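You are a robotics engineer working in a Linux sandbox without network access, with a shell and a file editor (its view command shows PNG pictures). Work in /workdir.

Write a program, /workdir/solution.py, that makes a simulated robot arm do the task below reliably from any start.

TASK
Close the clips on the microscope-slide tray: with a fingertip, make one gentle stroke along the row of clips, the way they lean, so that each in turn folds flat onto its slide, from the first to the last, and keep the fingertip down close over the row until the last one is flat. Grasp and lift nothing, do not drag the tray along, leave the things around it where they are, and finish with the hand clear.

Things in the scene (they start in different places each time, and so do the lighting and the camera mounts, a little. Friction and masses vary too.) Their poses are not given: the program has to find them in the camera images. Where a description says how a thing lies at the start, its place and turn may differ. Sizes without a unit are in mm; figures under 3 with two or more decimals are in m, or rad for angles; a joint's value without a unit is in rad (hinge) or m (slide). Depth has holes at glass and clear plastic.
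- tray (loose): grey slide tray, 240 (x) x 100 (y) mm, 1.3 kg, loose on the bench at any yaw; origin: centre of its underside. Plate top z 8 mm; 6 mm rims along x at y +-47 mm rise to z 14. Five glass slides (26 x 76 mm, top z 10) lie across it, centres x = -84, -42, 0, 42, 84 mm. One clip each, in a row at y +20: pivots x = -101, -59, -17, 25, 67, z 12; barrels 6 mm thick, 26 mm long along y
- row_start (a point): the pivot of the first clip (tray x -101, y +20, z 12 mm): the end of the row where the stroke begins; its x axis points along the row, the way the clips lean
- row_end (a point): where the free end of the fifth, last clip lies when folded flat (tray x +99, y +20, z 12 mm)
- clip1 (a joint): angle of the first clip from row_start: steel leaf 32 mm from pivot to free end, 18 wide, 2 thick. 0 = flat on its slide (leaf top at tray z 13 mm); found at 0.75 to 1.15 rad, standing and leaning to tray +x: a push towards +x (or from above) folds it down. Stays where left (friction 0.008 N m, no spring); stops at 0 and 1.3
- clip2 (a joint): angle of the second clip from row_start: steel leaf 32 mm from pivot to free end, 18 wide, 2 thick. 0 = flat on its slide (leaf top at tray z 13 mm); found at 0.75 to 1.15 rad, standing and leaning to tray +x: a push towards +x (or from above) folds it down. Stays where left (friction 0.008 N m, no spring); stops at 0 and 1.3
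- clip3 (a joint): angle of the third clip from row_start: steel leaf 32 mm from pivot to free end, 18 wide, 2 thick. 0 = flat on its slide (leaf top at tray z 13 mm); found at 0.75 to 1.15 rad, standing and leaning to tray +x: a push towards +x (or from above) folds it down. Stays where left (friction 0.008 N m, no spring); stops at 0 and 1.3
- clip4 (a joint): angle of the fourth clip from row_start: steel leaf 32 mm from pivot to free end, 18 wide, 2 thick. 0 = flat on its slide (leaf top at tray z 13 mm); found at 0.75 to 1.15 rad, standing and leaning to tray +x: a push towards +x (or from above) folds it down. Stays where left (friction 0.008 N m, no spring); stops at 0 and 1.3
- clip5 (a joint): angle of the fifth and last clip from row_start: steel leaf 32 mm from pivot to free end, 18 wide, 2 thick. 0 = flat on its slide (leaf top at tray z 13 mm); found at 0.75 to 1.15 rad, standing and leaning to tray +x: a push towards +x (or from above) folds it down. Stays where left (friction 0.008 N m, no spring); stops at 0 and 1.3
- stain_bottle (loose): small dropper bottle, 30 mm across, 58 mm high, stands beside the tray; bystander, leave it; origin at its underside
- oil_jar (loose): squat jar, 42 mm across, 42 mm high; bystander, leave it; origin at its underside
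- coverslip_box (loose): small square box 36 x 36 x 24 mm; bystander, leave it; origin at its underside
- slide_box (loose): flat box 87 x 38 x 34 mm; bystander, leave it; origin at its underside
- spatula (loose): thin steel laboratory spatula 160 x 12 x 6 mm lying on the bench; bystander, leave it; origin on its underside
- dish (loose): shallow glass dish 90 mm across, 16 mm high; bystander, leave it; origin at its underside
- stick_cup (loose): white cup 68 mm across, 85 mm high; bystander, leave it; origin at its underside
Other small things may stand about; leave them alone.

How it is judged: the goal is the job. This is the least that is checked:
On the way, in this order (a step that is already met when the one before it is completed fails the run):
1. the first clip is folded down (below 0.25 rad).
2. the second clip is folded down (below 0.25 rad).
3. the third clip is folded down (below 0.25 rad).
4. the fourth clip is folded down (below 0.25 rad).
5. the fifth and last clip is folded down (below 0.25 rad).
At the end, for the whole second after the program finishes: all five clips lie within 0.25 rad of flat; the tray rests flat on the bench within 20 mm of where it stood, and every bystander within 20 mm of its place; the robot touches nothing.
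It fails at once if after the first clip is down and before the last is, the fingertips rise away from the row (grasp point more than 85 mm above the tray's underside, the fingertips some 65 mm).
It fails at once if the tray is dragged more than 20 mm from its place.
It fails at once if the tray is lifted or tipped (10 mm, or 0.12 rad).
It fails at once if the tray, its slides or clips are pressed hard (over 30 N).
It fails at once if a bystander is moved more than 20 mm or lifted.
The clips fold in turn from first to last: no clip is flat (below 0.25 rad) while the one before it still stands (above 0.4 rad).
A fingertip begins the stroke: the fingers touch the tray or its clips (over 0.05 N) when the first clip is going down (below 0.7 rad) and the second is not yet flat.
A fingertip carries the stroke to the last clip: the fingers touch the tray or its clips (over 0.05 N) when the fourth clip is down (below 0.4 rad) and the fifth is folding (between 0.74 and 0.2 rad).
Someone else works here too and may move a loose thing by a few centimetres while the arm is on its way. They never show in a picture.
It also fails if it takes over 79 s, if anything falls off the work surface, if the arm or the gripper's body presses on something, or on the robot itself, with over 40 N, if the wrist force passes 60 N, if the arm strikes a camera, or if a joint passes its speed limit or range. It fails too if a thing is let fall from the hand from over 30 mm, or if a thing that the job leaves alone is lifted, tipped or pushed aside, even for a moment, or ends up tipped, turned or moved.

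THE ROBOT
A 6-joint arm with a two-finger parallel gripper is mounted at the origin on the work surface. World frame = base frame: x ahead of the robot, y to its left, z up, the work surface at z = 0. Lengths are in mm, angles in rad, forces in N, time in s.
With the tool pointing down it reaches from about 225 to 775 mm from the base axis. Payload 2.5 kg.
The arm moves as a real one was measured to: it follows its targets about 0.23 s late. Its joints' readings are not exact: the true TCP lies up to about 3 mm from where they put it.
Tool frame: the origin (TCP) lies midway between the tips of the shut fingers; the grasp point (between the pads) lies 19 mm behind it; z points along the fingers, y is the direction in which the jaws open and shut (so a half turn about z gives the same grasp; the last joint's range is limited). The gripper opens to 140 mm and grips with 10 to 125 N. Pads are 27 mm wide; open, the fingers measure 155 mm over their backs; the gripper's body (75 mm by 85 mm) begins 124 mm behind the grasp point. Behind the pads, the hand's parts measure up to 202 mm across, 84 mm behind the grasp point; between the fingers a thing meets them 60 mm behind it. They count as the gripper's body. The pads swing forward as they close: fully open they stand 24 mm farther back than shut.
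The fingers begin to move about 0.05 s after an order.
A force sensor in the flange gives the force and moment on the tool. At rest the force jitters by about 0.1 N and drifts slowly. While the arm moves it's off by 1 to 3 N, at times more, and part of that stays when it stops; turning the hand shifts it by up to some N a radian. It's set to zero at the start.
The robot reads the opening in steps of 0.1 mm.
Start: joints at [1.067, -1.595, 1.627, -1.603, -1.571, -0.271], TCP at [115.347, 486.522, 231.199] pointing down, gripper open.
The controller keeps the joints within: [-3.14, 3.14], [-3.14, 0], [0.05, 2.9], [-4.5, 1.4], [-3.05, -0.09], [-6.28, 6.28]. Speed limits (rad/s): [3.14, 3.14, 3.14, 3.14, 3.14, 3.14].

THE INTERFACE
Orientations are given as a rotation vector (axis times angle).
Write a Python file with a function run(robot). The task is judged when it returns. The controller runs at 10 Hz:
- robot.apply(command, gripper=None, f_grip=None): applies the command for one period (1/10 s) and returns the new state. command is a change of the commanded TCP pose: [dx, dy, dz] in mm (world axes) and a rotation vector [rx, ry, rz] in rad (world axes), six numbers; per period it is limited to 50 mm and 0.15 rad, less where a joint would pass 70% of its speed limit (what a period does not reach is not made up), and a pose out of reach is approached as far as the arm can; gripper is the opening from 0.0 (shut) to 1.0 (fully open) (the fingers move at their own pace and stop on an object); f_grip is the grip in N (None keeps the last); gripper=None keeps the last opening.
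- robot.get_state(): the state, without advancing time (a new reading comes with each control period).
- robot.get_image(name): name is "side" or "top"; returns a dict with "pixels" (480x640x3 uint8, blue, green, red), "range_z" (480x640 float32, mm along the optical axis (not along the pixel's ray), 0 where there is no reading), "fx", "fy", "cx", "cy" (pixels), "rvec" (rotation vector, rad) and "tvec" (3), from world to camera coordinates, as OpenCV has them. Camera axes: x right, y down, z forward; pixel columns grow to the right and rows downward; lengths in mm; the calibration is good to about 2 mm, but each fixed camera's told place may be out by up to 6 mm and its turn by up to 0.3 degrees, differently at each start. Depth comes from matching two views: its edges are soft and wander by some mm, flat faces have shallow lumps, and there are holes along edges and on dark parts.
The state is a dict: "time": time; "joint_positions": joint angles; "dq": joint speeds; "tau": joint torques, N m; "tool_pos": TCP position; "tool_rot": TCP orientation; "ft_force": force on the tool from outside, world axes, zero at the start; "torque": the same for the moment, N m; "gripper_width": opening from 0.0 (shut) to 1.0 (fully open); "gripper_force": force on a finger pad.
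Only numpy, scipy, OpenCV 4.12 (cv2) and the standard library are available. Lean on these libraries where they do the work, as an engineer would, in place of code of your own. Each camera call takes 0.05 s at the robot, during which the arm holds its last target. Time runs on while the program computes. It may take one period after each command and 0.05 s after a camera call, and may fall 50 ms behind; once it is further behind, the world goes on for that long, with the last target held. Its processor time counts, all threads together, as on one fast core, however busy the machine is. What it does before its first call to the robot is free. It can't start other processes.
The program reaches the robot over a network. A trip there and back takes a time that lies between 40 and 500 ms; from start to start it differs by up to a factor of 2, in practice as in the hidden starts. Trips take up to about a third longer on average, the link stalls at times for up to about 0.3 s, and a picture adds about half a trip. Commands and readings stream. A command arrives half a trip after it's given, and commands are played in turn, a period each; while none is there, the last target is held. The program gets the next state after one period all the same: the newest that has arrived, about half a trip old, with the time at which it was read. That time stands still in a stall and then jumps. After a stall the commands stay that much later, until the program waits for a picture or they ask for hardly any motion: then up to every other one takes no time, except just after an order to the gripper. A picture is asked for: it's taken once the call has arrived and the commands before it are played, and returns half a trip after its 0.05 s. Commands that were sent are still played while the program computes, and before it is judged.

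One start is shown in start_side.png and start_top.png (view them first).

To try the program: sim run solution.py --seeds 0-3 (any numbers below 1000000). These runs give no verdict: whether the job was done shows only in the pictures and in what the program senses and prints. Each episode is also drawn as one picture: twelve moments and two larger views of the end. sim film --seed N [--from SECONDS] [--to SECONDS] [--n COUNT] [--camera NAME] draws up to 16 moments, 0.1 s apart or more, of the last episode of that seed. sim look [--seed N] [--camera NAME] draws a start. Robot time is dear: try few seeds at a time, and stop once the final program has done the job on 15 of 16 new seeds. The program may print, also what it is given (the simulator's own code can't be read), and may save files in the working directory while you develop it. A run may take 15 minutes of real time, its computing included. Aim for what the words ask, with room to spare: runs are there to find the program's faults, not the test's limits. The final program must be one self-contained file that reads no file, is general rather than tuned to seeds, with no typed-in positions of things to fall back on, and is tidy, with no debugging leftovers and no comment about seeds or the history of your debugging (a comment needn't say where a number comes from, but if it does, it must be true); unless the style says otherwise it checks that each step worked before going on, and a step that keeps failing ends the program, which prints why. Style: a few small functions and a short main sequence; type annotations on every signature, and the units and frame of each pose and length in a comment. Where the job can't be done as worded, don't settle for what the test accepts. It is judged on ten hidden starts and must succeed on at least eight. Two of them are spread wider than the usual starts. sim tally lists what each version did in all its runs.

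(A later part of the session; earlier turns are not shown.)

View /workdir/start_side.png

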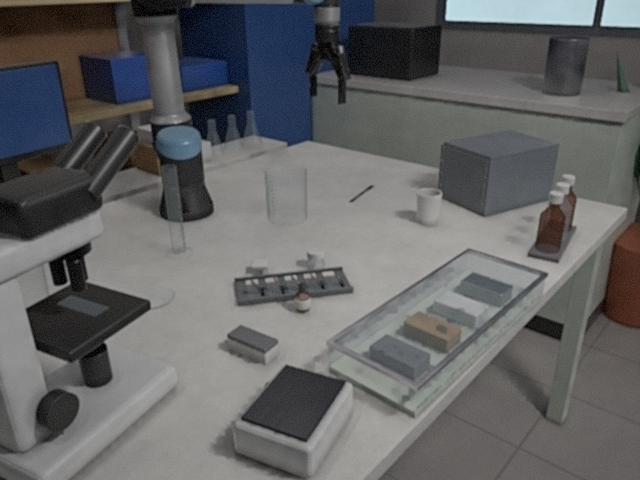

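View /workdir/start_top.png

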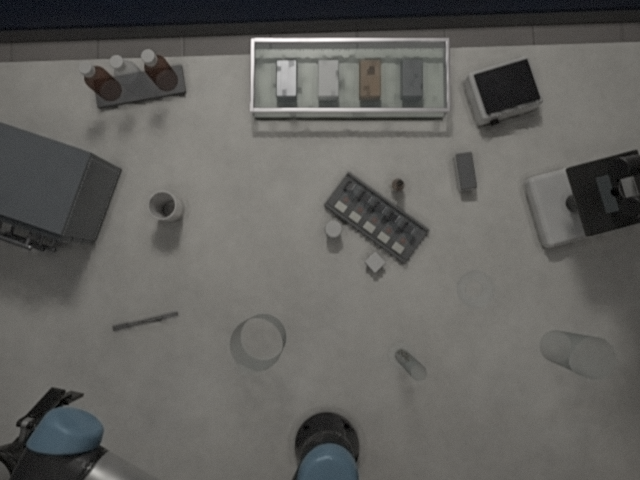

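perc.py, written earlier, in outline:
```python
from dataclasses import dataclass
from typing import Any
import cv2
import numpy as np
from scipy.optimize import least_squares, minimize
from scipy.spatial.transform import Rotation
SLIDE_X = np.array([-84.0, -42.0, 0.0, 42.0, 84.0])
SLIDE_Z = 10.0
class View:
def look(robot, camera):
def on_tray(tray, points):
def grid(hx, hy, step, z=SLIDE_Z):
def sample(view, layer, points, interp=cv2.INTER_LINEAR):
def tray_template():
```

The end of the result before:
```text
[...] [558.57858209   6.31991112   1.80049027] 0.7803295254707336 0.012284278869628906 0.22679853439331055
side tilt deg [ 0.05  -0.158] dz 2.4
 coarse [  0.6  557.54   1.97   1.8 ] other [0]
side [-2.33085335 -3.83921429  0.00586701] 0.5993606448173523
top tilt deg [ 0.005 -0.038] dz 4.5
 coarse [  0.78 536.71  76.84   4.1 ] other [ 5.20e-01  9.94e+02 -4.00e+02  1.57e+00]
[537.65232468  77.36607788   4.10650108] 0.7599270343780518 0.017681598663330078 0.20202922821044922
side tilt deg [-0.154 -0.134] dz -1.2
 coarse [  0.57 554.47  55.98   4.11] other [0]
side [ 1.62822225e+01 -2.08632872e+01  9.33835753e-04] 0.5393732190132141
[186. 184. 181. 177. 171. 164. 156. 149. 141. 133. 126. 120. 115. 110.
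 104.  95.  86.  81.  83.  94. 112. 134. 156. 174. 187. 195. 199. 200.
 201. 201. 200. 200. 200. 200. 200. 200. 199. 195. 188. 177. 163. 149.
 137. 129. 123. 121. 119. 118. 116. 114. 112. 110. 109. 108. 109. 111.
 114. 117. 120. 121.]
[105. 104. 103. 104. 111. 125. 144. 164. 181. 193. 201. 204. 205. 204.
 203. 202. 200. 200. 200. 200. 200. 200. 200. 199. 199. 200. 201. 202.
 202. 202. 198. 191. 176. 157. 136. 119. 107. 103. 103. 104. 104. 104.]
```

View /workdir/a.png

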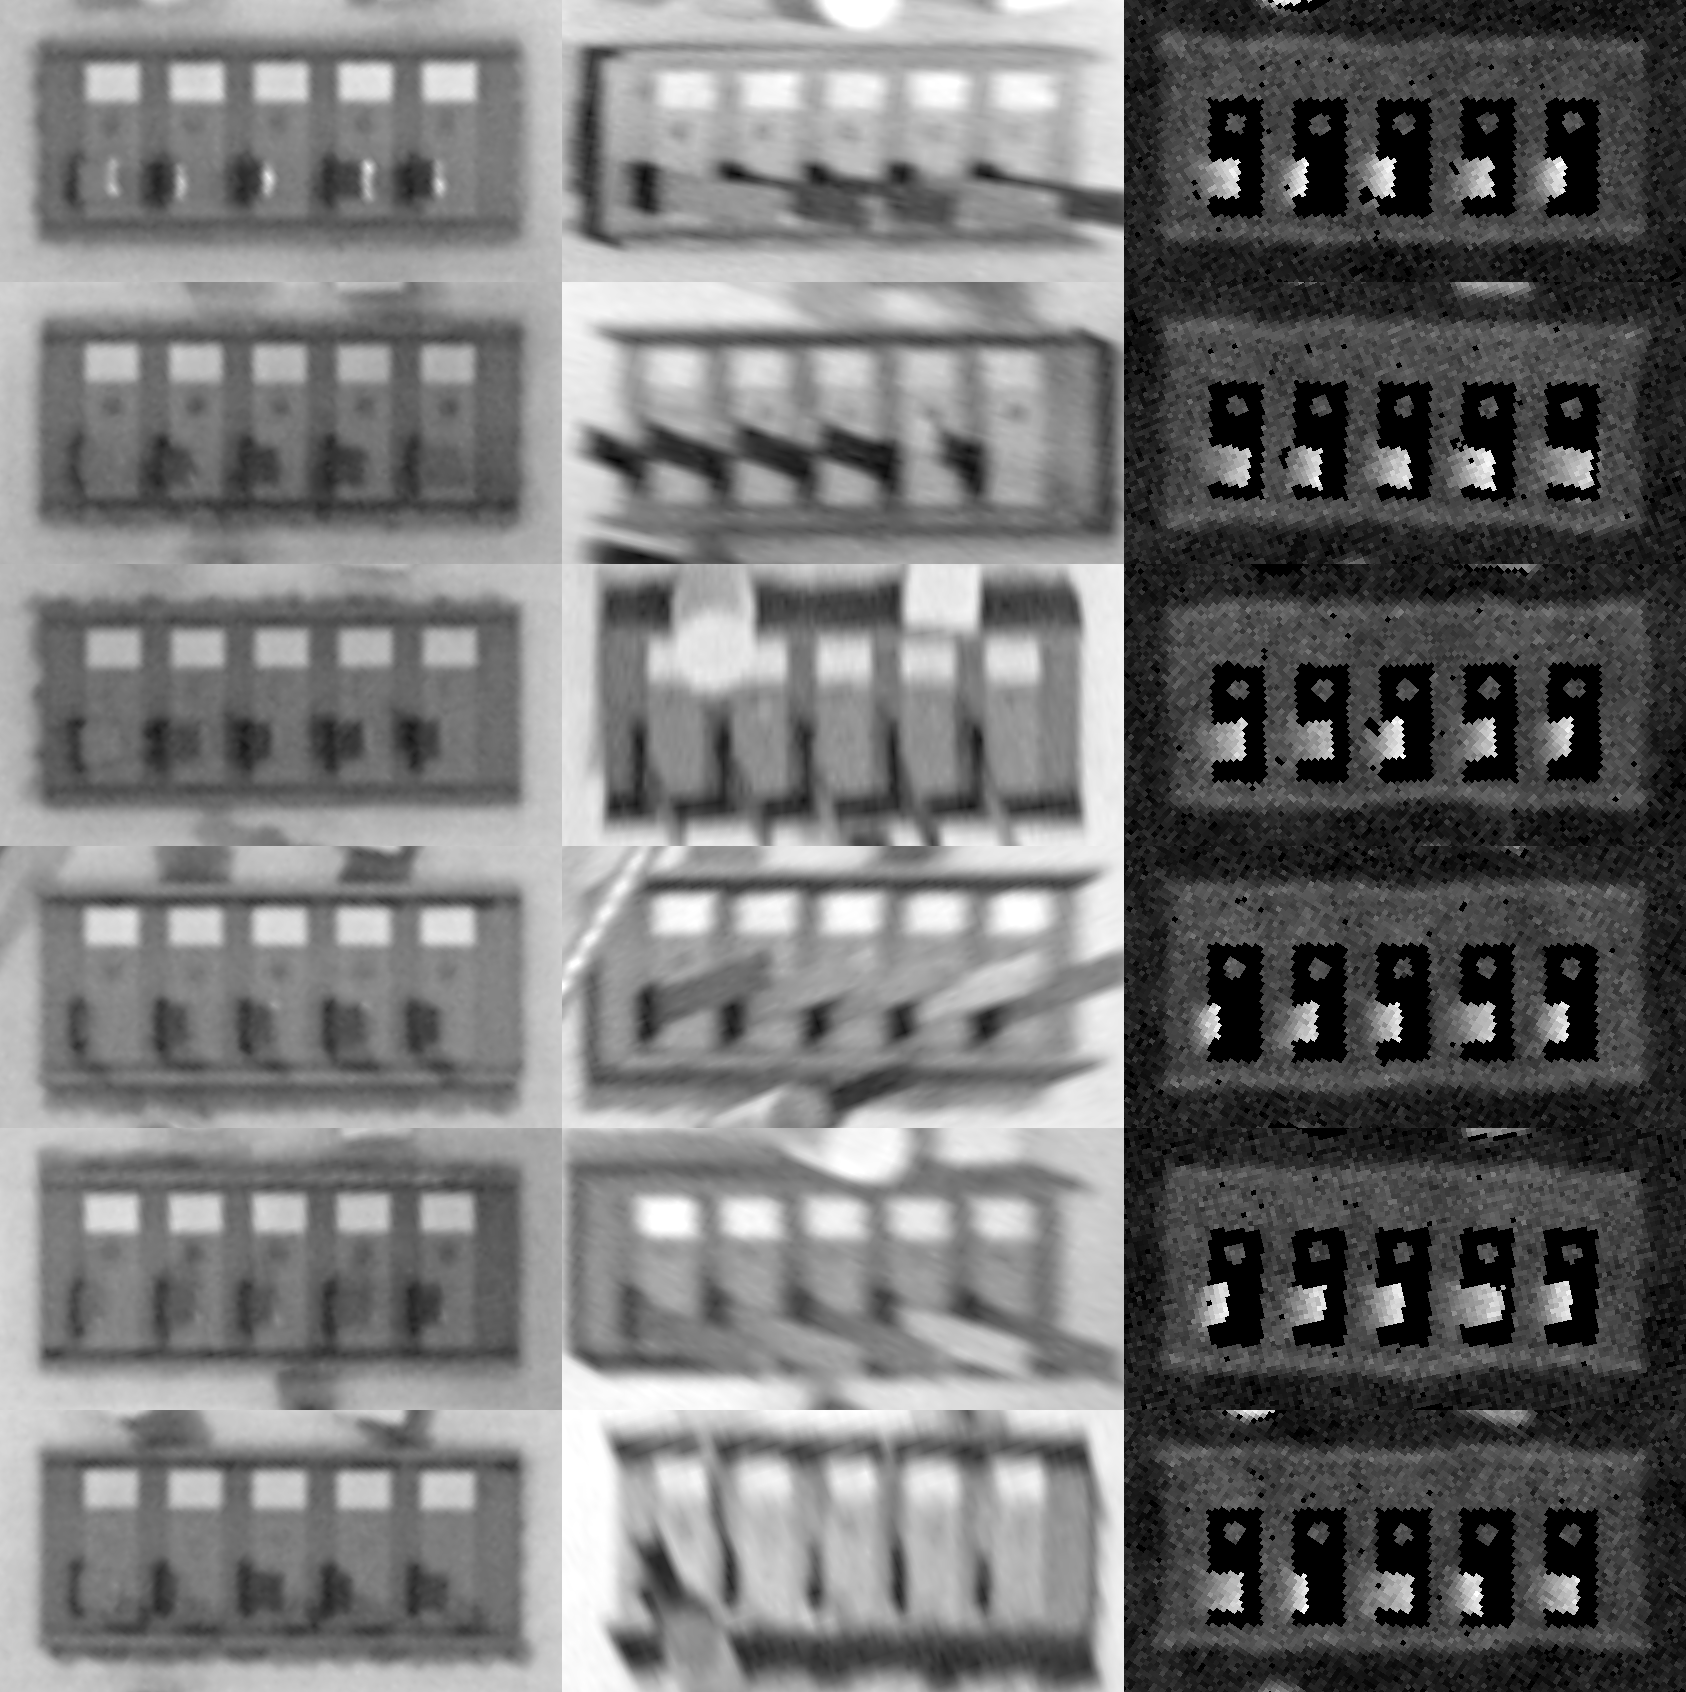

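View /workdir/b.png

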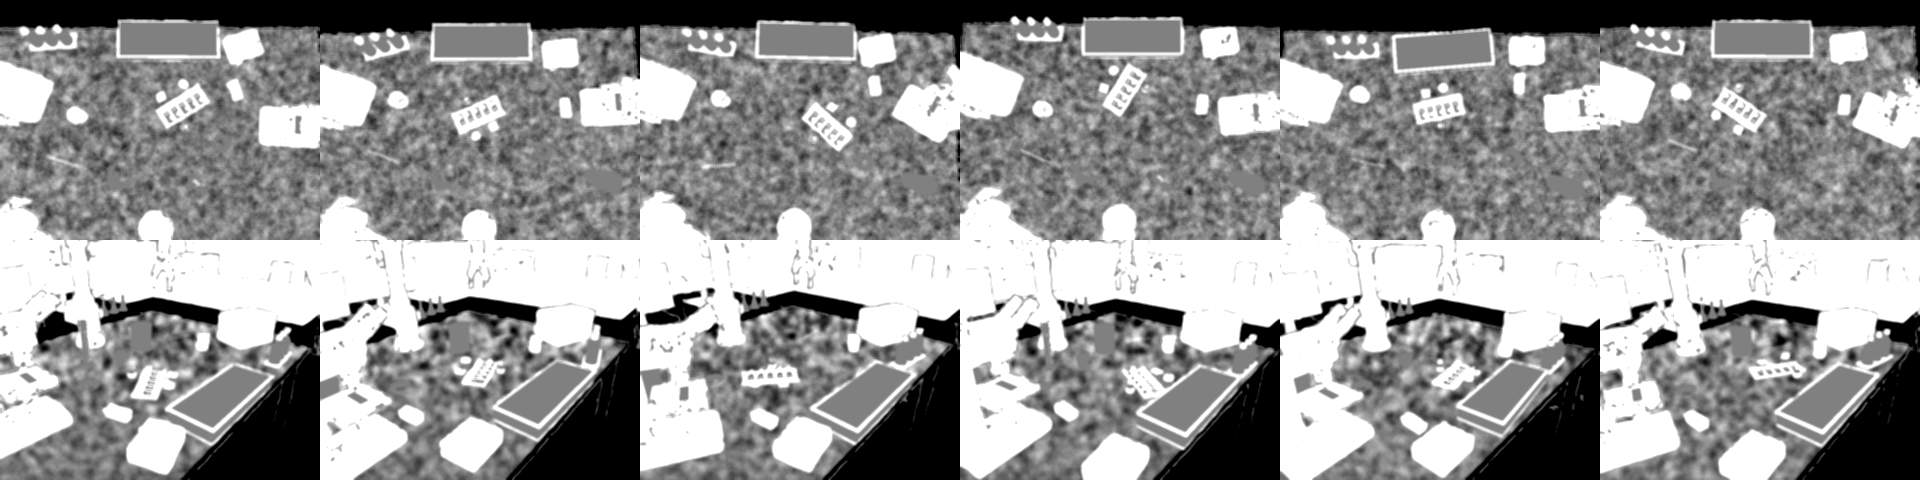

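```bash
cd /workdir; cp perc.py exp.py; cat >> exp.py <<'E'
import pickle
LOG=[]
def step(robot,d,tag=''):
    s=robot.apply(np.r_[d,np.zeros(6-len(d))],gripper=0.0,f_grip=40); LOG.append((tag,np.array(d),s)); return s
def rest(robot,n=8):
    for _ in range(n): s=step(robot,[0,0,0],'rest')
    return s
def move(robot,p,rot=None,speed=250):
    s=robot.get_state(); d=p-s['tool_pos']
    r=np.zeros(3) if rot is None else (rot*Rotation.from_rotvec(s['tool_rot']).inv()).as_rotvec()
    n=int(max(np.linalg.norm(d)/speed,np.linalg.norm(r)/.7)*10)+3
    for k in np.diff((1-np.cos(np.linspace(0,np.pi,n+1)))/2): step(robot,np.r_[d,r]*k,'move')
    s=rest(robot); print('move err',(s['tool_pos']-p).round(2),s['time'])
def run(robot):
    ims=[]
    class R:
        def get_image(s,n): i=robot.get_image(n); ims.append((n,robot.get_state(),i)); return i
    v=look(R(),'top'); look(R(),'side')
    tray,s=match(v,tray_template(),[500,0],560,np.radians(np.arange(0,360,5)))
    s=robot.get_state(); home=s['tool_pos']; r0=Rotation.from_rotvec(s['tool_rot'])
    rot=min((Rotation.from_euler('xz',[np.pi,tray[2]+a]) for a in(np.pi/2,-np.pi/2)),key=lambda r:(r*r0.inv()).magnitude())
    move(robot,on_tray(tray,[116,-15,250]),rot)
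    zs=[]
    for x in (116,-116):
        move(robot,on_tray(tray,[x,-15,70]),rot); look(R(),'side');look(R(),'top')
        move(robot,on_tray(tray,[x,-15,13]),rot,80)
        f0=robot.get_state()['ft_force'][2]
        for i in range(80):
            s=step(robot,[0,0,-.15],'probe')
            if s['ft_force'][2]-f0>3: break
        zs.append(s['tool_pos'][2]); rest(robot); print('touch',zs,robot.get_state()['ft_force'])
        if x>0: move(robot,on_tray(tray,[x,-15,70]),rot)
    z=lambda x:np.interp(x,[-116,116],zs[::-1])-8
    move(robot,on_tray(tray,[-118,-15,z(-120)+17]),rot,50)
    move(robot,on_tray(tray,[-124,20,z(-120)+17]),rot,50); look(R(),'side');look(R(),'top')
    d=on_tray(tray,[100,20,z(100)+17])-robot.get_state()['tool_pos']
    for i in range(150): step(robot,d/150,'stroke')
    rest(robot)
    move(robot,on_tray(tray,[100,20,250])); move(robot,home,r0); look(R(),'side')
    for _ in range(3): look(R(),'top')
    pickle.dump((tray,LOG,ims),open('/workdir/data/e_%d.pkl'%abs(int(ims[0][2]['tvec'][0]*1000)),'wb'))
E
sed -i "s/^    print(camera.*//" exp.py
sim run exp.py --seeds 0-1; ls pics
```

```text
seed 0: ran (53.17 s, 0.28 s of it while the program computed)
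  peaks (forces smoothed over 0.04 s; joint_speed as a share of its limit): {'wrist_N': 18.83, 'joint_speed': 0.3}
  printed:
     coarse [   0.82  563.34 -129.71    2.09] other [ 5.0000e-01  5.3563e+02 -1.4571e+02  5.2400e+00]
    move err [-0.79  1.06 -0.07] 4.8583
    move err [ 0.9  -1.09  3.38] 6.5833
    move err [-0.01  0.02  0.41] 9.7167
    touch [np.float64(9.565039168180435)] [ 0.26698146 -2.15110885 17.60749698]
    move err [-0.3  -0.02 -2.82] 14.8333
    move err [-0.93  1.29  1.85] 16.825
    move err [-0.02  0.02  0.8 ] 19.8833
    touch [np.float64(9.565039168180435), np.float64(10.252979391834085)] [ 1.70712137 -1.21122218 12.5604889 ]
    move err [-0.28  0.15 -1.4 ] 24.5
    move err [0.31 0.17 0.39] 26.3167
    move err [-0.22  0.62 -2.55] 45.35
    move err [ 0.3  -0.63  2.53] 49.1
seed 1: ran (50.93 s, 0.24 s of it while the program computed)
  peaks (forces smoothed over 0.04 s; joint_speed as a share of its limit): {'wrist_N': 16.29, 'joint_speed': 0.3}
  printed:
     coarse [  0.79 524.78  -3.75   5.06] other [5.2000e-01 5.5485e+02 7.1900e+00 1.9200e+00]
    move err [-0.11  0.13 -0.02] 4.8417
    move err [ 0.1  -0.12  0.37] 6.6417
    move err [-0.01  0.    0.07] 9.2583
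    touch [np.float64(9.78014567920014)] [-9.83622627  1.01038438 12.54838705]
    move err [-0.27  0.06 -1.16] 14.025
    move err [ 0.12 -0.35  0.43] 16.025
    move err [-0.02  0.02  0.09] 18.6
    touch [np.float64(9.78014567920014), np.float64(9.363218076757624)] [-10.92954181  -0.79588419  15.43206332]
    move err [-0.43  0.01 -0.76] 23.6167
    move err [-0.07 -0.02  0.05] 25.425
    move err [ 0.07 -0.14 -0.32] 44.0083
    move err [ 0.12 -0.16  0.32] 47.9917
seed 0 drawn, picture: /workdir/pics/film_8_0.png
seed 1 drawn, picture: /workdir/pics/film_8_1.png
2 run
film_8_0.png
film_8_1.png
```

```bash
cd /workdir; cat > t2.py <<'E'
import pickle,sys
from perc import *
np.set_printoptions(suppress=True,precision=2,linewidth=150)
for t in (4910,25727):
    tray,L,ims=pickle.load(open(f'data/e_{t}.pkl','rb'))
    Rm=Rotation.from_euler('z',tray[2]).as_matrix()
    c=L[0][2]['tool_pos'].copy()
    for i,(tag,d,s) in enumerate(L):
        c+=d[:3]
        tags=[l[0] for l in L[max(0,i-8):i+8]]
        if (tag=='stroke' and (t==4910 or i%2==0)) or ('probe' in tags and L[min(i+8,len(L)-1)][0]!='probe'):
            print(tag,round(s['time'],2),((c-[*tray[:2],0])@Rm)[[0,2]],(s['tool_pos']-[*tray[:2],0])@Rm,s['ft_force']@Rm)
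E
python3 t2.py
```

View /workdir/pics/film_8_0.png

```text
probe 11.99 [116.01   9.54] [116.01 -15.    10.53] [-6.88 -3.5  -0.26]
probe 12.1 [116.01   9.39] [116.01 -15.    10.36] [-7.02 -3.18 -0.5 ]
probe 12.2 [116.01   9.24] [116.02 -15.    10.22] [-6.96 -3.45 -0.26]
probe 12.26 [116.01   9.09] [116.01 -15.    10.15] [-6.67 -3.47 -0.35]
probe 12.36 [116.01   8.94] [116.01 -14.99  10.02] [-6.6  -3.36 -0.37]
probe 12.52 [116.01   8.79] [116.01 -14.98   9.78] [-6.66 -3.59 -0.43]
probe 12.64 [116.01   8.64] [116.   -15.     9.62] [-6.42 -3.29  0.95]
probe 12.72 [116.01   8.49] [115.99 -15.01   9.57] [-5.42 -2.39  3.44]
rest 12.82 [116.01   8.49] [115.95 -15.02   9.54] [-4.72 -1.58  6.12]
rest 12.93 [116.01   8.49] [115.92 -15.08   9.51] [-4.25 -1.11  8.24]
rest 13.03 [116.01   8.49] [115.87 -15.16   9.49] [-4.03 -0.96 10.51]
rest 13.13 [116.01   8.49] [115.83 -15.23   9.46] [-3.33 -0.58 12.95]
rest 13.22 [116.01   8.49] [115.79 -15.29   9.45] [-3.06 -0.02 14.89]
rest 13.32 [116.01   8.49] [115.78 -15.34   9.41] [-2.64  0.47 16.26]
rest 13.43 [116.01   8.49] [115.74 -15.38   9.41] [-1.97  0.69 17.28]
rest 13.54 [116.01   8.49] [115.74 -15.4    9.42] [-1.98  0.89 17.61]
probe 21.84 [-115.99   10.15] [-115.99  -15.02   11.14] [-6.21 -3.92  0.09]
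probe 21.94 [-115.99   10.  ] [-115.98  -15.01   10.98] [-6.17 -3.73  0.26]
probe 22.05 [-115.99    9.85] [-115.99  -15.01   10.84] [-6.09 -3.43  0.33]
probe 22.12 [-115.99    9.7 ] [-115.99  -15.     10.7 ] [-6.29 -3.43  0.14]
probe 22.15 [-115.99    9.55] [-115.99  -15.02   10.67] [-6.06 -3.42 -0.08]
probe 22.34 [-115.99    9.4 ] [-116.    -15.     10.39] [-6.22 -3.76 -0.1 ]
probe 22.43 [-115.99    9.25] [-116.01  -15.01   10.28] [-5.66 -3.57  1.44]
probe 22.52 [-115.99    9.1 ] [-116.02  -15.01   10.25] [-5.1  -2.9   2.77]
rest 22.64 [-115.99    9.1 ] [-116.05  -15.01   10.23] [-4.49 -2.28  4.37]
rest 22.74 [-115.99    9.1 ] [-116.05  -15.02   10.18] [-3.8  -1.74  6.58]
rest 22.81 [-115.99    9.1 ] [-116.05  -15.02   10.17] [-2.96 -1.23  7.98]
rest 22.94 [-115.99    9.1 ] [-116.08  -15.03   10.13] [-1.97 -0.86 10.37]
rest 23.04 [-115.99    9.1 ] [-116.14  -15.13   10.14] [-2.38 -1.03 11.4 ]
rest 23.12 [-115.99    9.1 ] [-116.15  -15.16   10.11] [-2.21 -0.64 12.32]
rest 23.25 [-115.99    9.1 ] [-116.17  -15.18   10.1 ] [-1.98 -0.78 12.47]
rest 23.35 [-115.99    9.1 ] [-116.19  -15.18   10.1 ] [-1.92 -0.83 12.56]
stroke 27.64 [-122.58   19.65] [-124.07   20.01   19.65] [-6.95 -2.65 -0.78]
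stroke 27.74 [-121.08   19.64] [-124.06   20.01   19.65] [-7.02 -2.66 -0.77]
stroke 27.88 [-119.59   19.64] [-124.07   20.01   19.66] [-6.89 -2.69 -0.84]
stroke 27.98 [-118.09   19.63] [-124.07   20.01   19.66] [-6.9  -2.47 -0.68]
stroke 28.1 [-116.6    19.62] [-124.08   20.01   19.66] [-7.02 -2.78 -0.58]
stroke 28.2 [-115.11   19.61] [-123.81   19.95   19.64] [-6.89 -2.63 -1.12]
stroke 28.25 [-113.61   19.61] [-123.52   20.     19.63] [-7.02 -2.69 -1.11]
stroke 28.35 [-112.12   19.6 ] [-122.61   20.03   19.63] [-7.07 -3.35 -0.4 ]
stroke 28.42 [-110.63   19.59] [-121.8    20.03   19.62] [-6.67 -3.03  0.14]
stroke 28.42 [-109.13   19.59] [-121.8    20.03   19.62] [-6.67 -3.03  0.14]
stroke 28.67 [-107.64   19.58] [-118.31   20.01   19.62] [-6.9  -4.13 -0.38]
stroke 28.79 [-106.14   19.57] [-116.47   20.01   19.62] [-6.47 -3.37 -0.05]
stroke 28.9 [-104.65   19.57] [-115.04   19.99   19.62] [-6.84 -2.84  0.03]
stroke 29.0 [-103.16   19.56] [-114.06   19.99   19.62] [-7.34 -3.41  0.25]
stroke 29.08 [-101.66   19.55] [-113.13   20.     19.62] [-7.04 -3.07 -0.04]
stroke 29.18 [-100.17   19.55] [-111.83   20.     19.61] [-7.17 -2.82 -0.36]
stroke 29.23 [-98.67  19.54] [-111.14   20.01   19.6 ] [-7.46 -2.82 -0.77]
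stroke 29.33 [-97.18  19.53] [-109.72   20.01   19.6 ] [-7.04 -3.33  0.27]
stroke 29.44 [-95.69  19.53] [-108.13   20.01   19.58] [-6.95 -3.28 -0.39]
stroke 29.58 [-94.19  19.52] [-106.02   20.01   19.58] [-5.97 -2.73 -0.46]
stroke 29.7 [-92.7   19.51] [-104.28   20.     19.56] [-7.43 -3.83 -1.26]
stroke 29.8 [-91.21  19.5 ] [-102.79   20.     19.56] [-6.14 -3.51 -0.09]
stroke 29.9 [-89.71  19.5 ] [-101.44   20.02   19.61] [-7.35 -3.41 -0.6 ]
stroke 29.98 [-88.22  19.49] [-100.38   20.     19.66] [-7.47 -3.71 -0.02]
stroke 30.07 [-86.72  19.48] [-98.86  20.02  19.63] [-8.37 -3.28  0.27]
stroke 30.12 [-85.23  19.48] [-98.1   20.01  19.62] [-7.5  -3.23  0.56]
stroke 30.15 [-83.74  19.47] [-97.72  20.01  19.63] [-7.67 -3.2   0.61]
stroke 30.39 [-82.24  19.46] [-94.07  20.    19.6 ] [-7.63 -3.92 -0.57]
stroke 30.48 [-80.75  19.46] [-92.7   20.    19.58] [-7.69 -3.67  0.17]
stroke 30.58 [-79.26  19.45] [-91.19  20.    19.58] [-7.97 -3.17  0.04]
stroke 30.68 [-77.76  19.44] [-89.68  19.99  19.56] [-7.15 -3.    0.57]
stroke 30.79 [-76.27  19.44] [-88.05  20.    19.54] [-6.87 -3.42  0.68]
stroke 30.89 [-74.77  19.43] [-86.56  19.99  19.54] [-7.32 -2.62  0.85]
stroke 30.99 [-73.28  19.42] [-85.06  19.99  19.52] [-7.38 -3.05  0.48]
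stroke 31.09 [-71.79  19.41] [-83.56  19.99  19.51] [-7.29 -3.    0.06]
stroke 31.19 [-70.29  19.41] [-82.05  19.99  19.5 ] [-7.32 -3.55 -0.06]
stroke 31.3 [-68.8  19.4] [-80.45  20.01  19.5 ] [-7.16 -3.73 -0.34]
stroke 31.4 [-67.3   19.39] [-78.94  20.    19.49] [-7.25 -3.32 -0.04]
stroke 31.5 [-65.81  19.39] [-77.45  20.    19.48] [-6.93 -2.94  0.15]
stroke 31.6 [-64.32  19.38] [-75.95  20.    19.47] [-7.25 -2.77  0.06]
stroke 31.69 [-62.82  19.37] [-74.56  19.99  19.46] [-6.69 -3.51 -0.27]
stroke 31.76 [-61.33  19.37] [-73.56  19.99  19.45] [-6.51 -3.15  0.18]
stroke 31.82 [-59.84  19.36] [-72.7   19.99  19.45] [-7.21 -3.55  0.48]
stroke 32.0 [-58.34  19.35] [-69.96  20.    19.43] [-6.96 -3.56 -0.13]
stroke 32.02 [-56.85  19.35] [-69.72  20.    19.44] [-6.87 -3.71  0.51]
stroke 32.12 [-55.35  19.34] [-68.22  20.    19.42] [-7.06 -3.17  0.  ]
stroke 32.23 [-53.86  19.33] [-66.59  20.    19.42] [-6.67 -3.01  0.05]
stroke 32.4 [-52.37  19.32] [-63.99  19.99  19.41] [-6.45 -3.68 -0.02]
stroke 32.49 [-50.87  19.32] [-62.62  20.    19.4 ] [-6.41 -3.34 -0.38]
stroke 32.59 [-49.38  19.31] [-61.28  20.    19.45] [-9.08 -2.63 -0.31]
stroke 32.69 [-47.88  19.3 ] [-59.8   20.01  19.45] [-7.95 -2.99  0.72]
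stroke 32.79 [-46.39  19.3 ] [-58.3   20.01  19.45] [-8.01 -2.37  0.97]
stroke 32.84 [-44.9   19.29] [-57.54  20.    19.44] [-7.58 -2.6   0.41]
stroke 32.94 [-43.4   19.28] [-56.03  20.    19.43] [-7.53 -2.39  0.19]
stroke 33.09 [-41.91  19.28] [-53.76  20.    19.42] [-7.24 -3.68  0.49]
stroke 33.19 [-40.42  19.27] [-52.25  20.    19.4 ] [-7.77 -3.97  0.66]
stroke 33.27 [-38.92  19.26] [-50.99  19.98  19.4 ] [-7.76 -4.24  0.09]
stroke 33.38 [-37.43  19.26] [-49.49  19.99  19.38] [-7.11 -3.84  0.62]
stroke 33.48 [-35.93  19.25] [-47.86  19.99  19.37] [-6.61 -3.56  0.02]
stroke 33.6 [-34.44  19.24] [-46.11  20.    19.35] [-7.82 -3.44 -0.41]
stroke 33.7 [-32.95  19.23] [-44.61  19.99  19.34] [-7.21 -3.75  0.18]
stroke 33.78 [-31.45  19.23] [-43.36  19.99  19.33] [-7.31 -3.25  0.03]
stroke 33.88 [-29.96  19.22] [-41.86  19.99  19.33] [-7.74 -2.87  0.64]
stroke 33.94 [-28.47  19.21] [-40.99  20.01  19.31] [-7.61 -3.07  0.26]
stroke 34.04 [-26.97  19.21] [-39.49  20.    19.3 ] [-7.68 -3.38  0.37]
stroke 34.14 [-25.48  19.2 ] [-37.99  20.    19.29] [-7.36 -3.21  0.27]
stroke 34.27 [-23.98  19.19] [-36.12  19.99  19.29] [-7.46 -3.39  0.01]
stroke 34.38 [-22.49  19.19] [-34.36  20.    19.26] [-7.76 -3.12  0.1 ]
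stroke 34.39 [-21.    19.18] [-34.25  19.99  19.28] [-7.65 -3.15 -0.43]
stroke 34.57 [-19.5   19.17] [-31.62  19.99  19.26] [-6.83 -2.76  0.79]
stroke 34.67 [-18.01  19.17] [-30.12  19.99  19.26] [-6.52 -3.86  1.18]
stroke 34.8 [-16.51  19.16] [-28.14  20.    19.24] [-7.06 -3.26  0.05]
stroke 34.89 [-15.02  19.15] [-26.76  20.    19.23] [-6.71 -3.6  -0.14]
stroke 34.99 [-13.53  19.14] [-25.26  20.    19.23] [-6.98 -3.52 -0.72]
stroke 35.08 [-12.03  19.14] [-24.03  20.    19.23] [-7.39 -3.51 -0.49]
stroke 35.18 [-10.54  19.13] [-22.42  19.99  19.22] [-6.71 -2.95 -0.02]
stroke 35.28 [-9.05 19.12] [-20.91  19.98  19.21] [-6.72 -2.61  0.04]
stroke 35.4 [-7.55 19.12] [-19.33  19.99  19.25] [-8.72 -2.99 -0.77]
stroke 35.47 [-6.06 19.11] [-18.36  20.    19.26] [-8.5  -2.31 -0.18]
stroke 35.57 [-4.56 19.1 ] [-16.86  20.    19.26] [-8.85 -2.74  0.03]
stroke 35.63 [-3.07 19.1 ] [-15.85  20.    19.25] [-8.08 -3.37 -0.28]
stroke 35.73 [-1.58 19.09] [-14.33  20.    19.25] [-7.45 -2.98  0.52]
stroke 35.83 [-0.08 19.08] [-12.81  19.99  19.22] [-7.04 -2.52  0.3 ]
stroke 35.93 [ 1.41 19.08] [-11.31  19.98  19.23] [-7.45 -2.56  0.57]
stroke 36.02 [ 2.9  19.07] [-9.92 19.99 19.19] [-8.06 -2.92  1.66]
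stroke 36.19 [ 4.4  19.06] [-7.42 20.   19.18] [-7.39 -3.58  0.36]
stroke 36.28 [ 5.89 19.05] [-6.04 19.99 19.17] [-7.25 -3.31 -0.47]
stroke 36.38 [ 7.39 19.05] [-4.52 20.   19.15] [-7.22 -2.53 -0.4 ]
stroke 36.45 [ 8.88 19.04] [-3.52 19.98 19.15] [-7.03 -2.7  -0.24]
stroke 36.55 [10.37 19.03] [-2.03 19.99 19.14] [-7.46 -3.62  0.29]
stroke 36.69 [11.87 19.03] [ 0.09 20.   19.13] [-6.65 -3.33 -0.35]
stroke 36.76 [13.36 19.02] [ 1.09 19.99 19.12] [-7.09 -2.77 -0.12]
stroke 36.86 [14.86 19.01] [ 2.59 19.98 19.11] [-7.38 -3.17  0.46]
stroke 37.0 [16.35 19.01] [ 4.71 19.99 19.1 ] [-7.38 -3.64 -0.03]
stroke 37.08 [17.84 19.  ] [ 5.96 20.   19.08] [-7.38 -2.94  0.07]
stroke 37.18 [19.34 18.99] [ 7.45 20.   19.08] [-7.57 -3.1   0.31]
stroke 37.27 [20.83 18.99] [ 8.82 19.99 19.08] [-7.97 -2.82  0.31]
stroke 37.38 [22.32 18.98] [10.45 20.   19.06] [-7.98 -3.14  0.32]
stroke 37.48 [23.82 18.97] [11.94 19.98 19.07] [-7.72 -2.93  0.05]
stroke 37.6 [25.31 18.96] [13.69 19.99 19.06] [-7.38 -3.03 -0.68]
stroke 37.69 [26.81 18.96] [15.05 19.99 19.05] [-7.27 -2.41  0.16]
stroke 37.79 [28.3  18.95] [16.56 19.98 19.03] [-7.12 -2.83  0.3 ]
stroke 37.89 [29.79 18.94] [18.04 19.99 19.03] [-7.24 -3.05  0.59]
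stroke 37.98 [31.29 18.94] [19.3  20.   19.02] [-7.23 -3.49 -0.44]
stroke 38.04 [32.78 18.93] [20.29 20.   19.01] [-6.45 -3.12  0.29]
stroke 38.2 [34.27 18.92] [22.65 19.99 19.01] [-8.02 -3.2   0.64]
stroke 38.3 [35.77 18.92] [24.03 19.99 19.03] [-8.63 -3.95 -0.47]
stroke 38.4 [37.26 18.91] [25.48 19.98 19.06] [-8.62 -3.11  0.48]
stroke 38.5 [38.76 18.9 ] [26.99 19.99 19.05] [-7.84 -3.36  0.01]
stroke 38.6 [40.25 18.9 ] [28.51 19.98 19.03] [-7.53 -2.85 -0.56]
stroke 38.61 [41.74 18.89] [28.64 19.98 19.03] [-7.42 -2.9  -0.37]
stroke 38.71 [43.24 18.88] [30.13 19.99 19.03] [-7.52 -3.66 -0.03]
stroke 38.81 [44.73 18.87] [31.67 19.99 18.99] [-7.78 -3.21 -0.23]
stroke 38.94 [46.23 18.87] [33.68 19.98 18.98] [-7.22 -4.45 -0.55]
stroke 39.04 [47.72 18.86] [35.18 19.99 18.97] [-6.88 -3.43 -0.08]
stroke 39.18 [49.21 18.85] [37.3  19.98 18.97] [-6.32 -3.    0.1 ]
stroke 39.27 [50.71 18.85] [38.55 19.99 18.94] [-7.01 -2.98 -0.31]
stroke 39.37 [52.2  18.84] [40.05 19.99 18.95] [-6.52 -3.38  0.  ]
stroke 39.48 [53.69 18.83] [41.67 19.98 18.93] [-6.7  -2.91  0.18]
stroke 39.55 [55.19 18.83] [42.79 19.99 18.93] [-6.92 -3.48 -0.32]
stroke 39.65 [56.68 18.82] [44.3  19.98 18.92] [-6.63 -3.41  0.42]
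stroke 39.78 [58.18 18.81] [46.28 19.99 18.9 ] [-7.3  -2.93  0.22]
stroke 39.86 [59.67 18.81] [47.42 19.98 18.89] [-6.47 -3.48  0.25]
stroke 39.96 [61.16 18.8 ] [48.9  20.   18.88] [-6.56 -3.3  -0.26]
stroke 40.1 [62.66 18.79] [51.02 19.99 18.88] [-6.94 -2.6  -0.54]
stroke 40.17 [64.15 18.78] [52.03 19.99 18.86] [-6.67 -3.67 -0.04]
stroke 40.25 [65.65 18.78] [53.27 19.99 18.87] [-7.37 -2.67  0.11]
stroke 40.36 [67.14 18.77] [54.9  19.98 18.86] [-7.03 -3.63 -0.05]
stroke 40.46 [68.63 18.76] [56.4  19.98 18.86] [-6.26 -3.71  0.23]
stroke 40.52 [70.13 18.76] [57.38 19.99 18.84] [-6.87 -3.39  0.43]
stroke 40.62 [71.62 18.75] [58.88 19.98 18.84] [-6.73 -3.89 -0.1 ]
stroke 40.8 [73.11 18.74] [61.5  19.98 18.82] [-6.52 -3.16 -0.21]
stroke 40.9 [74.61 18.74] [62.99 19.99 18.82] [-6.59 -2.94  0.48]
stroke 40.99 [76.1  18.73] [64.2  19.99 18.85] [-8.37 -2.78 -0.23]
stroke 41.09 [77.6  18.72] [65.67 19.99 18.85] [-8.25 -3.04  0.24]
stroke 41.18 [79.09 18.72] [67.05 19.98 18.86] [-8.46 -3.6  -0.5 ]
stroke 41.27 [80.58 18.71] [68.29 19.98 18.86] [-8.09 -3.53 -0.06]
stroke 41.34 [82.08 18.7 ] [69.45 19.98 18.84] [-7.95 -3.94 -0.39]
stroke 41.42 [83.57 18.69] [70.71 19.98 18.83] [-7.68 -4.05 -0.36]
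stroke 41.48 [85.06 18.69] [71.47 19.97 18.83] [-7.31 -3.6  -0.32]
stroke 41.58 [86.56 18.68] [72.98 19.98 18.8 ] [-7.03 -3.17 -0.02]
stroke 41.73 [88.05 18.67] [75.37 19.98 18.8 ] [-7.07 -3.16  0.05]
stroke 41.89 [89.55 18.67] [77.75 19.98 18.77] [-7.09 -3.26  0.05]
stroke 41.98 [91.04 18.66] [79.12 19.98 18.77] [-7.81 -3.15 -0.16]
stroke 42.09 [92.53 18.65] [80.75 19.98 18.75] [-7.63 -3.46 -0.6 ]
stroke 42.19 [94.03 18.65] [82.25 19.98 18.74] [-7.7  -3.88 -0.54]
stroke 42.28 [95.52 18.64] [83.63 19.98 18.74] [-7.77 -3.   -0.21]
stroke 42.4 [97.02 18.63] [85.36 19.98 18.73] [-7.17 -3.12 -0.01]
stroke 42.5 [98.51 18.63] [86.87 19.98 18.71] [-7.66 -2.82  0.2 ]
stroke 42.52 [100.    18.62] [87.24 19.99 18.71] [-7.4  -2.98  0.27]
probe 11.26 [116.  10.] [116.   -15.01  10.7 ] [-1.23 -5.24  0.19]
probe 11.34 [116.     9.85] [115.99 -15.01  10.58] [-1.31 -5.47 -0.03]
probe 11.44 [116.    9.7] [115.98 -15.    10.43] [-0.83 -5.4   0.08]
probe 11.55 [116.     9.55] [116.01 -15.    10.27] [-1.06 -5.08  0.3 ]
probe 11.64 [116.    9.4] [115.99 -14.99  10.13] [-0.95 -5.22  0.07]
probe 11.75 [116.     9.25] [115.99 -15.01   9.96] [-1.21 -5.2  -0.1 ]
probe 11.84 [116.    9.1] [116.01 -15.     9.84] [-0.71 -5.84  0.51]
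probe 11.96 [116.     8.95] [116.04 -14.98   9.78] [-1.86 -6.85  3.61]
rest 12.03 [116.     8.95] [116.04 -14.97   9.76] [-2.18 -7.37  5.36]
rest 12.15 [116.     8.95] [116.07 -14.96   9.72] [-3.13 -8.08  7.58]
rest 12.27 [116.     8.95] [116.11 -14.86   9.7 ] [-3.74 -8.34  9.71]
rest 12.36 [116.     8.95] [116.15 -14.81   9.68] [-4.09 -8.45 11.18]
rest 12.45 [116.     8.95] [116.16 -14.77   9.67] [-4.01 -8.69 12.  ]
rest 12.56 [116.     8.95] [116.17 -14.76   9.66] [-4.18 -8.62 12.16]
rest 12.67 [116.     8.95] [116.17 -14.75   9.65] [-4.42 -8.81 12.43]
rest 12.76 [116.     8.95] [116.19 -14.73   9.68] [-4.61 -8.75 12.55]
probe 20.91 [-116.02    9.54] [-116.02  -15.     10.25] [-0.65 -6.43 -0.01]
probe 20.99 [-116.02    9.39] [-116.02  -15.     10.14] [-0.75 -5.91 -0.01]
probe 21.12 [-116.02    9.24] [-116.02  -15.      9.95] [-0.6  -6.12  0.11]
probe 21.21 [-116.02    9.09] [-116.02  -15.01    9.8 ] [-0.48 -5.82  0.13]
probe 21.32 [-116.02    8.94] [-116.03  -15.02    9.64] [-0.76 -6.1   0.37]
probe 21.42 [-116.02    8.79] [-116.02  -15.01    9.49] [-0.93 -5.74  0.41]
probe 21.5 [-116.02    8.64] [-116.    -15.      9.41] [-1.35 -7.1   2.98]
probe 21.6 [-116.02    8.49] [-115.97  -14.97    9.36] [-1.57 -8.18  5.69]
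rest 21.7 [-116.02    8.49] [-115.94  -14.94    9.32] [-1.96 -8.96  8.37]
rest 21.81 [-116.02    8.49] [-115.91  -14.83    9.29] [-2.25 -9.14 10.73]
rest 21.92 [-116.02    8.49] [-115.87  -14.74    9.26] [-3.02 -9.87 13.13]
rest 22.01 [-116.02    8.49] [-115.87  -14.67    9.22] [ -3.1  -10.04  14.13]
rest 22.07 [-116.02    8.49] [-115.84  -14.64    9.23] [-3.2  -9.96 14.87]
rest 22.22 [-116.02    8.49] [-115.84  -14.6     9.22] [ -3.41 -10.45  15.45]
rest 22.26 [-116.02    8.49] [-115.84  -14.59    9.21] [ -3.44 -10.18  15.4 ]
rest 22.43 [-116.02    8.49] [-115.84  -14.59    9.21] [ -3.34 -10.44  15.43]
stroke 26.25 [-122.52   18.42] [-124.02   20.     18.43] [-1.81 -5.35  0.1 ]
stroke 26.5 [-119.53   18.42] [-123.9    19.98   18.42] [-1.98 -5.42 -0.15]
stroke 26.71 [-116.55   18.43] [-122.29   19.98   18.41] [-1.88 -6.05  0.49]
stroke 26.8 [-113.56   18.43] [-121.16   19.99   18.41] [-1.22 -6.21  0.54]
stroke 27.11 [-110.57   18.44] [-117.12   20.     18.43] [-1.02 -5.91 -0.02]
stroke 27.3 [-107.59   18.44] [-114.49   20.     18.43] [-1.77 -5.82 -0.59]
stroke 27.48 [-104.6    18.45] [-111.8    19.98   18.42] [-1.41 -6.03 -0.3 ]
stroke 27.69 [-101.61   18.45] [-108.71   20.     18.44] [-1.63 -5.57  0.48]
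stroke 27.89 [-98.63  18.45] [-105.71   19.99   18.44] [-2.19 -5.16 -0.54]
stroke 28.07 [-95.64  18.46] [-102.99   19.99   18.45] [-1.39 -5.13 -0.02]
stroke 28.31 [-92.65  18.46] [-99.66  19.98  18.42] [-3.01 -5.31  0.03]
stroke 28.48 [-89.67  18.47] [-97.05  20.    18.44] [-2.34 -5.61  0.68]
stroke 28.71 [-86.68  18.47] [-93.63  20.    18.46] [-2.54 -5.91 -0.29]
stroke 28.91 [-83.69  18.48] [-90.6   20.01  18.47] [-2.33 -5.32 -0.19]
stroke 29.11 [-80.7   18.48] [-87.61  20.01  18.48] [-2.51 -4.68 -0.44]
stroke 29.3 [-77.72  18.49] [-84.73  20.    18.48] [-2.63 -6.24  0.1 ]
stroke 29.5 [-74.73  18.49] [-81.74  20.01  18.49] [-2.5  -5.49  0.45]
stroke 29.7 [-71.74  18.5 ] [-78.76  20.    18.49] [-1.93 -5.41 -0.07]
stroke 29.9 [-68.76  18.5 ] [-75.75  20.01  18.5 ] [-1.88 -5.43 -0.43]
stroke 30.09 [-65.77  18.51] [-72.96  20.01  18.51] [-2.13 -6.19  0.33]
stroke 30.29 [-62.78  18.51] [-70.1   20.01  18.52] [-2.06 -5.69  0.25]
stroke 30.49 [-59.8   18.51] [-67.15  20.01  18.51] [-2.39 -4.47 -0.52]
stroke 30.68 [-56.81  18.52] [-64.41  20.    18.52] [-2.29 -5.48  0.06]
stroke 30.91 [-53.82  18.52] [-60.92  20.01  18.52] [-1.45 -5.17 -0.16]
stroke 31.11 [-50.84  18.53] [-58.16  19.98  18.45] [-3.42 -5.47 -0.35]
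stroke 31.31 [-47.85  18.53] [-55.12  19.99  18.49] [-2.4  -6.08  0.13]
stroke 31.49 [-44.86  18.54] [-52.32  20.02  18.52] [-2.18 -6.11  0.17]
stroke 31.68 [-41.88  18.54] [-49.43  20.    18.53] [-2.69 -6.04 -0.39]
stroke 31.91 [-38.89  18.55] [-46.03  20.01  18.54] [-2.7  -5.5  -0.06]
stroke 32.09 [-35.9   18.55] [-43.29  20.01  18.55] [-2.32 -6.02 -0.07]
stroke 32.31 [-32.91  18.56] [-40.05  20.02  18.56] [-2.19 -5.91  0.63]
stroke 32.5 [-29.93  18.56] [-37.18  20.02  18.56] [-2.54 -6.18  0.35]
stroke 32.7 [-26.94  18.57] [-34.19  20.02  18.57] [-2.03 -6.24  0.78]
stroke 32.91 [-23.95  18.57] [-31.08  20.01  18.57] [-1.96 -5.4   0.7 ]
stroke 33.11 [-20.97  18.58] [-28.08  20.    18.57] [-1.85 -6.31 -0.18]
stroke 33.29 [-17.98  18.58] [-25.35  20.01  18.57] [-1.59 -5.67  0.54]
stroke 33.45 [-14.99  18.58] [-22.96  20.02  18.59] [-1.95 -5.63 -0.03]
stroke 33.69 [-12.01  18.59] [-19.35  20.    18.58] [-1.96 -5.37  0.12]
stroke 33.88 [-9.02 18.59] [-16.74  19.99  18.52] [-3.42 -6.18 -0.23]
stroke 34.11 [-6.03 18.6 ] [-13.29  20.02  18.57] [-2.93 -5.76  0.07]
stroke 34.3 [-3.05 18.6 ] [-10.38  20.02  18.58] [-2.14 -6.23  0.67]
stroke 34.5 [-0.06 18.61] [-7.35 20.03 18.61] [-2.03 -5.49  0.55]
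stroke 34.71 [ 2.93 18.61] [-4.21 20.03 18.62] [-1.72 -6.3  -0.05]
stroke 34.91 [ 5.91 18.62] [-1.23 20.01 18.61] [-1.87 -5.33  0.36]
stroke 35.11 [ 8.9  18.62] [ 1.78 20.02 18.63] [-2.42 -5.71  0.71]
stroke 35.31 [11.89 18.63] [ 4.75 20.02 18.61] [-1.95 -5.62  0.26]
stroke 35.52 [14.88 18.63] [ 7.88 20.03 18.63] [-1.61 -5.67  0.32]
stroke 35.7 [17.86 18.64] [10.6  20.01 18.61] [-1.83 -5.55  0.9 ]
stroke 35.9 [20.85 18.64] [13.61 20.01 18.63] [-2.08 -5.86  0.63]
stroke 36.1 [23.84 18.65] [16.6  20.02 18.65] [-2.16 -6.03 -0.27]
stroke 36.29 [26.82 18.65] [19.46 20.02 18.64] [-2.65 -5.64  0.52]
stroke 36.49 [29.81 18.65] [22.47 20.01 18.65] [-1.37 -5.7  -0.25]
stroke 36.7 [32.8  18.66] [25.31 19.99 18.56] [-3.   -5.8   0.77]
stroke 36.92 [35.78 18.66] [28.63 20.01 18.62] [-2.13 -6.42  0.51]
stroke 37.1 [38.77 18.67] [31.43 20.03 18.65] [-2.69 -5.82  0.54]
stroke 37.3 [41.76 18.67] [34.45 20.03 18.67] [-2.19 -5.2   0.04]
stroke 37.5 [44.74 18.68] [37.47 20.02 18.68] [-2.59 -5.09  0.37]
stroke 37.69 [47.73 18.68] [40.33 20.02 18.67] [-2.14 -5.62 -0.07]
stroke 37.9 [50.72 18.69] [43.47 20.02 18.69] [-2.65 -5.45  0.33]
stroke 38.11 [53.7  18.69] [46.58 20.02 18.69] [-1.95 -5.79 -0.04]
stroke 38.3 [56.69 18.7 ] [49.45 20.02 18.7 ] [-1.25 -5.21  0.03]
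stroke 38.48 [59.68 18.7 ] [52.18 20.02 18.7 ] [-1.86 -5.39  0.36]
stroke 38.72 [62.67 18.71] [55.67 20.02 18.7 ] [-2.3  -5.44  1.  ]
stroke 38.9 [65.65 18.71] [58.42 20.02 18.71] [-1.89 -5.78 -0.42]
stroke 38.92 [68.64 18.71] [58.67 20.01 18.7 ] [-1.77 -5.75  0.03]
stroke 39.31 [71.63 18.72] [64.31 20.01 18.7 ] [-2.07 -5.81  0.05]
stroke 39.48 [74.61 18.72] [65.89 20.01 18.7 ] [-2.45 -5.9  -0.16]
stroke 39.71 [77.6  18.73] [68.78 20.01 18.66] [-3.49 -6.    0.22]
stroke 39.85 [80.59 18.73] [70.85 20.02 18.68] [-3.2  -6.51 -0.07]
stroke 40.11 [83.57 18.74] [74.76 20.03 18.71] [-2.56 -5.96  0.15]
stroke 40.3 [86.56 18.74] [77.66 20.05 18.75] [-2.43 -5.83 -0.01]
stroke 40.51 [89.55 18.75] [80.78 20.03 18.73] [-2.45 -5.55  0.04]
stroke 40.67 [92.53 18.75] [83.15 20.03 18.74] [-2.01 -5.71  0.27]
stroke 40.85 [95.52 18.76] [85.9  20.03 18.75] [-2.44 -5.76  0.11]
stroke 41.11 [98.51 18.76] [89.76 20.02 18.74] [-1.91 -5.71  0.4 ]
```

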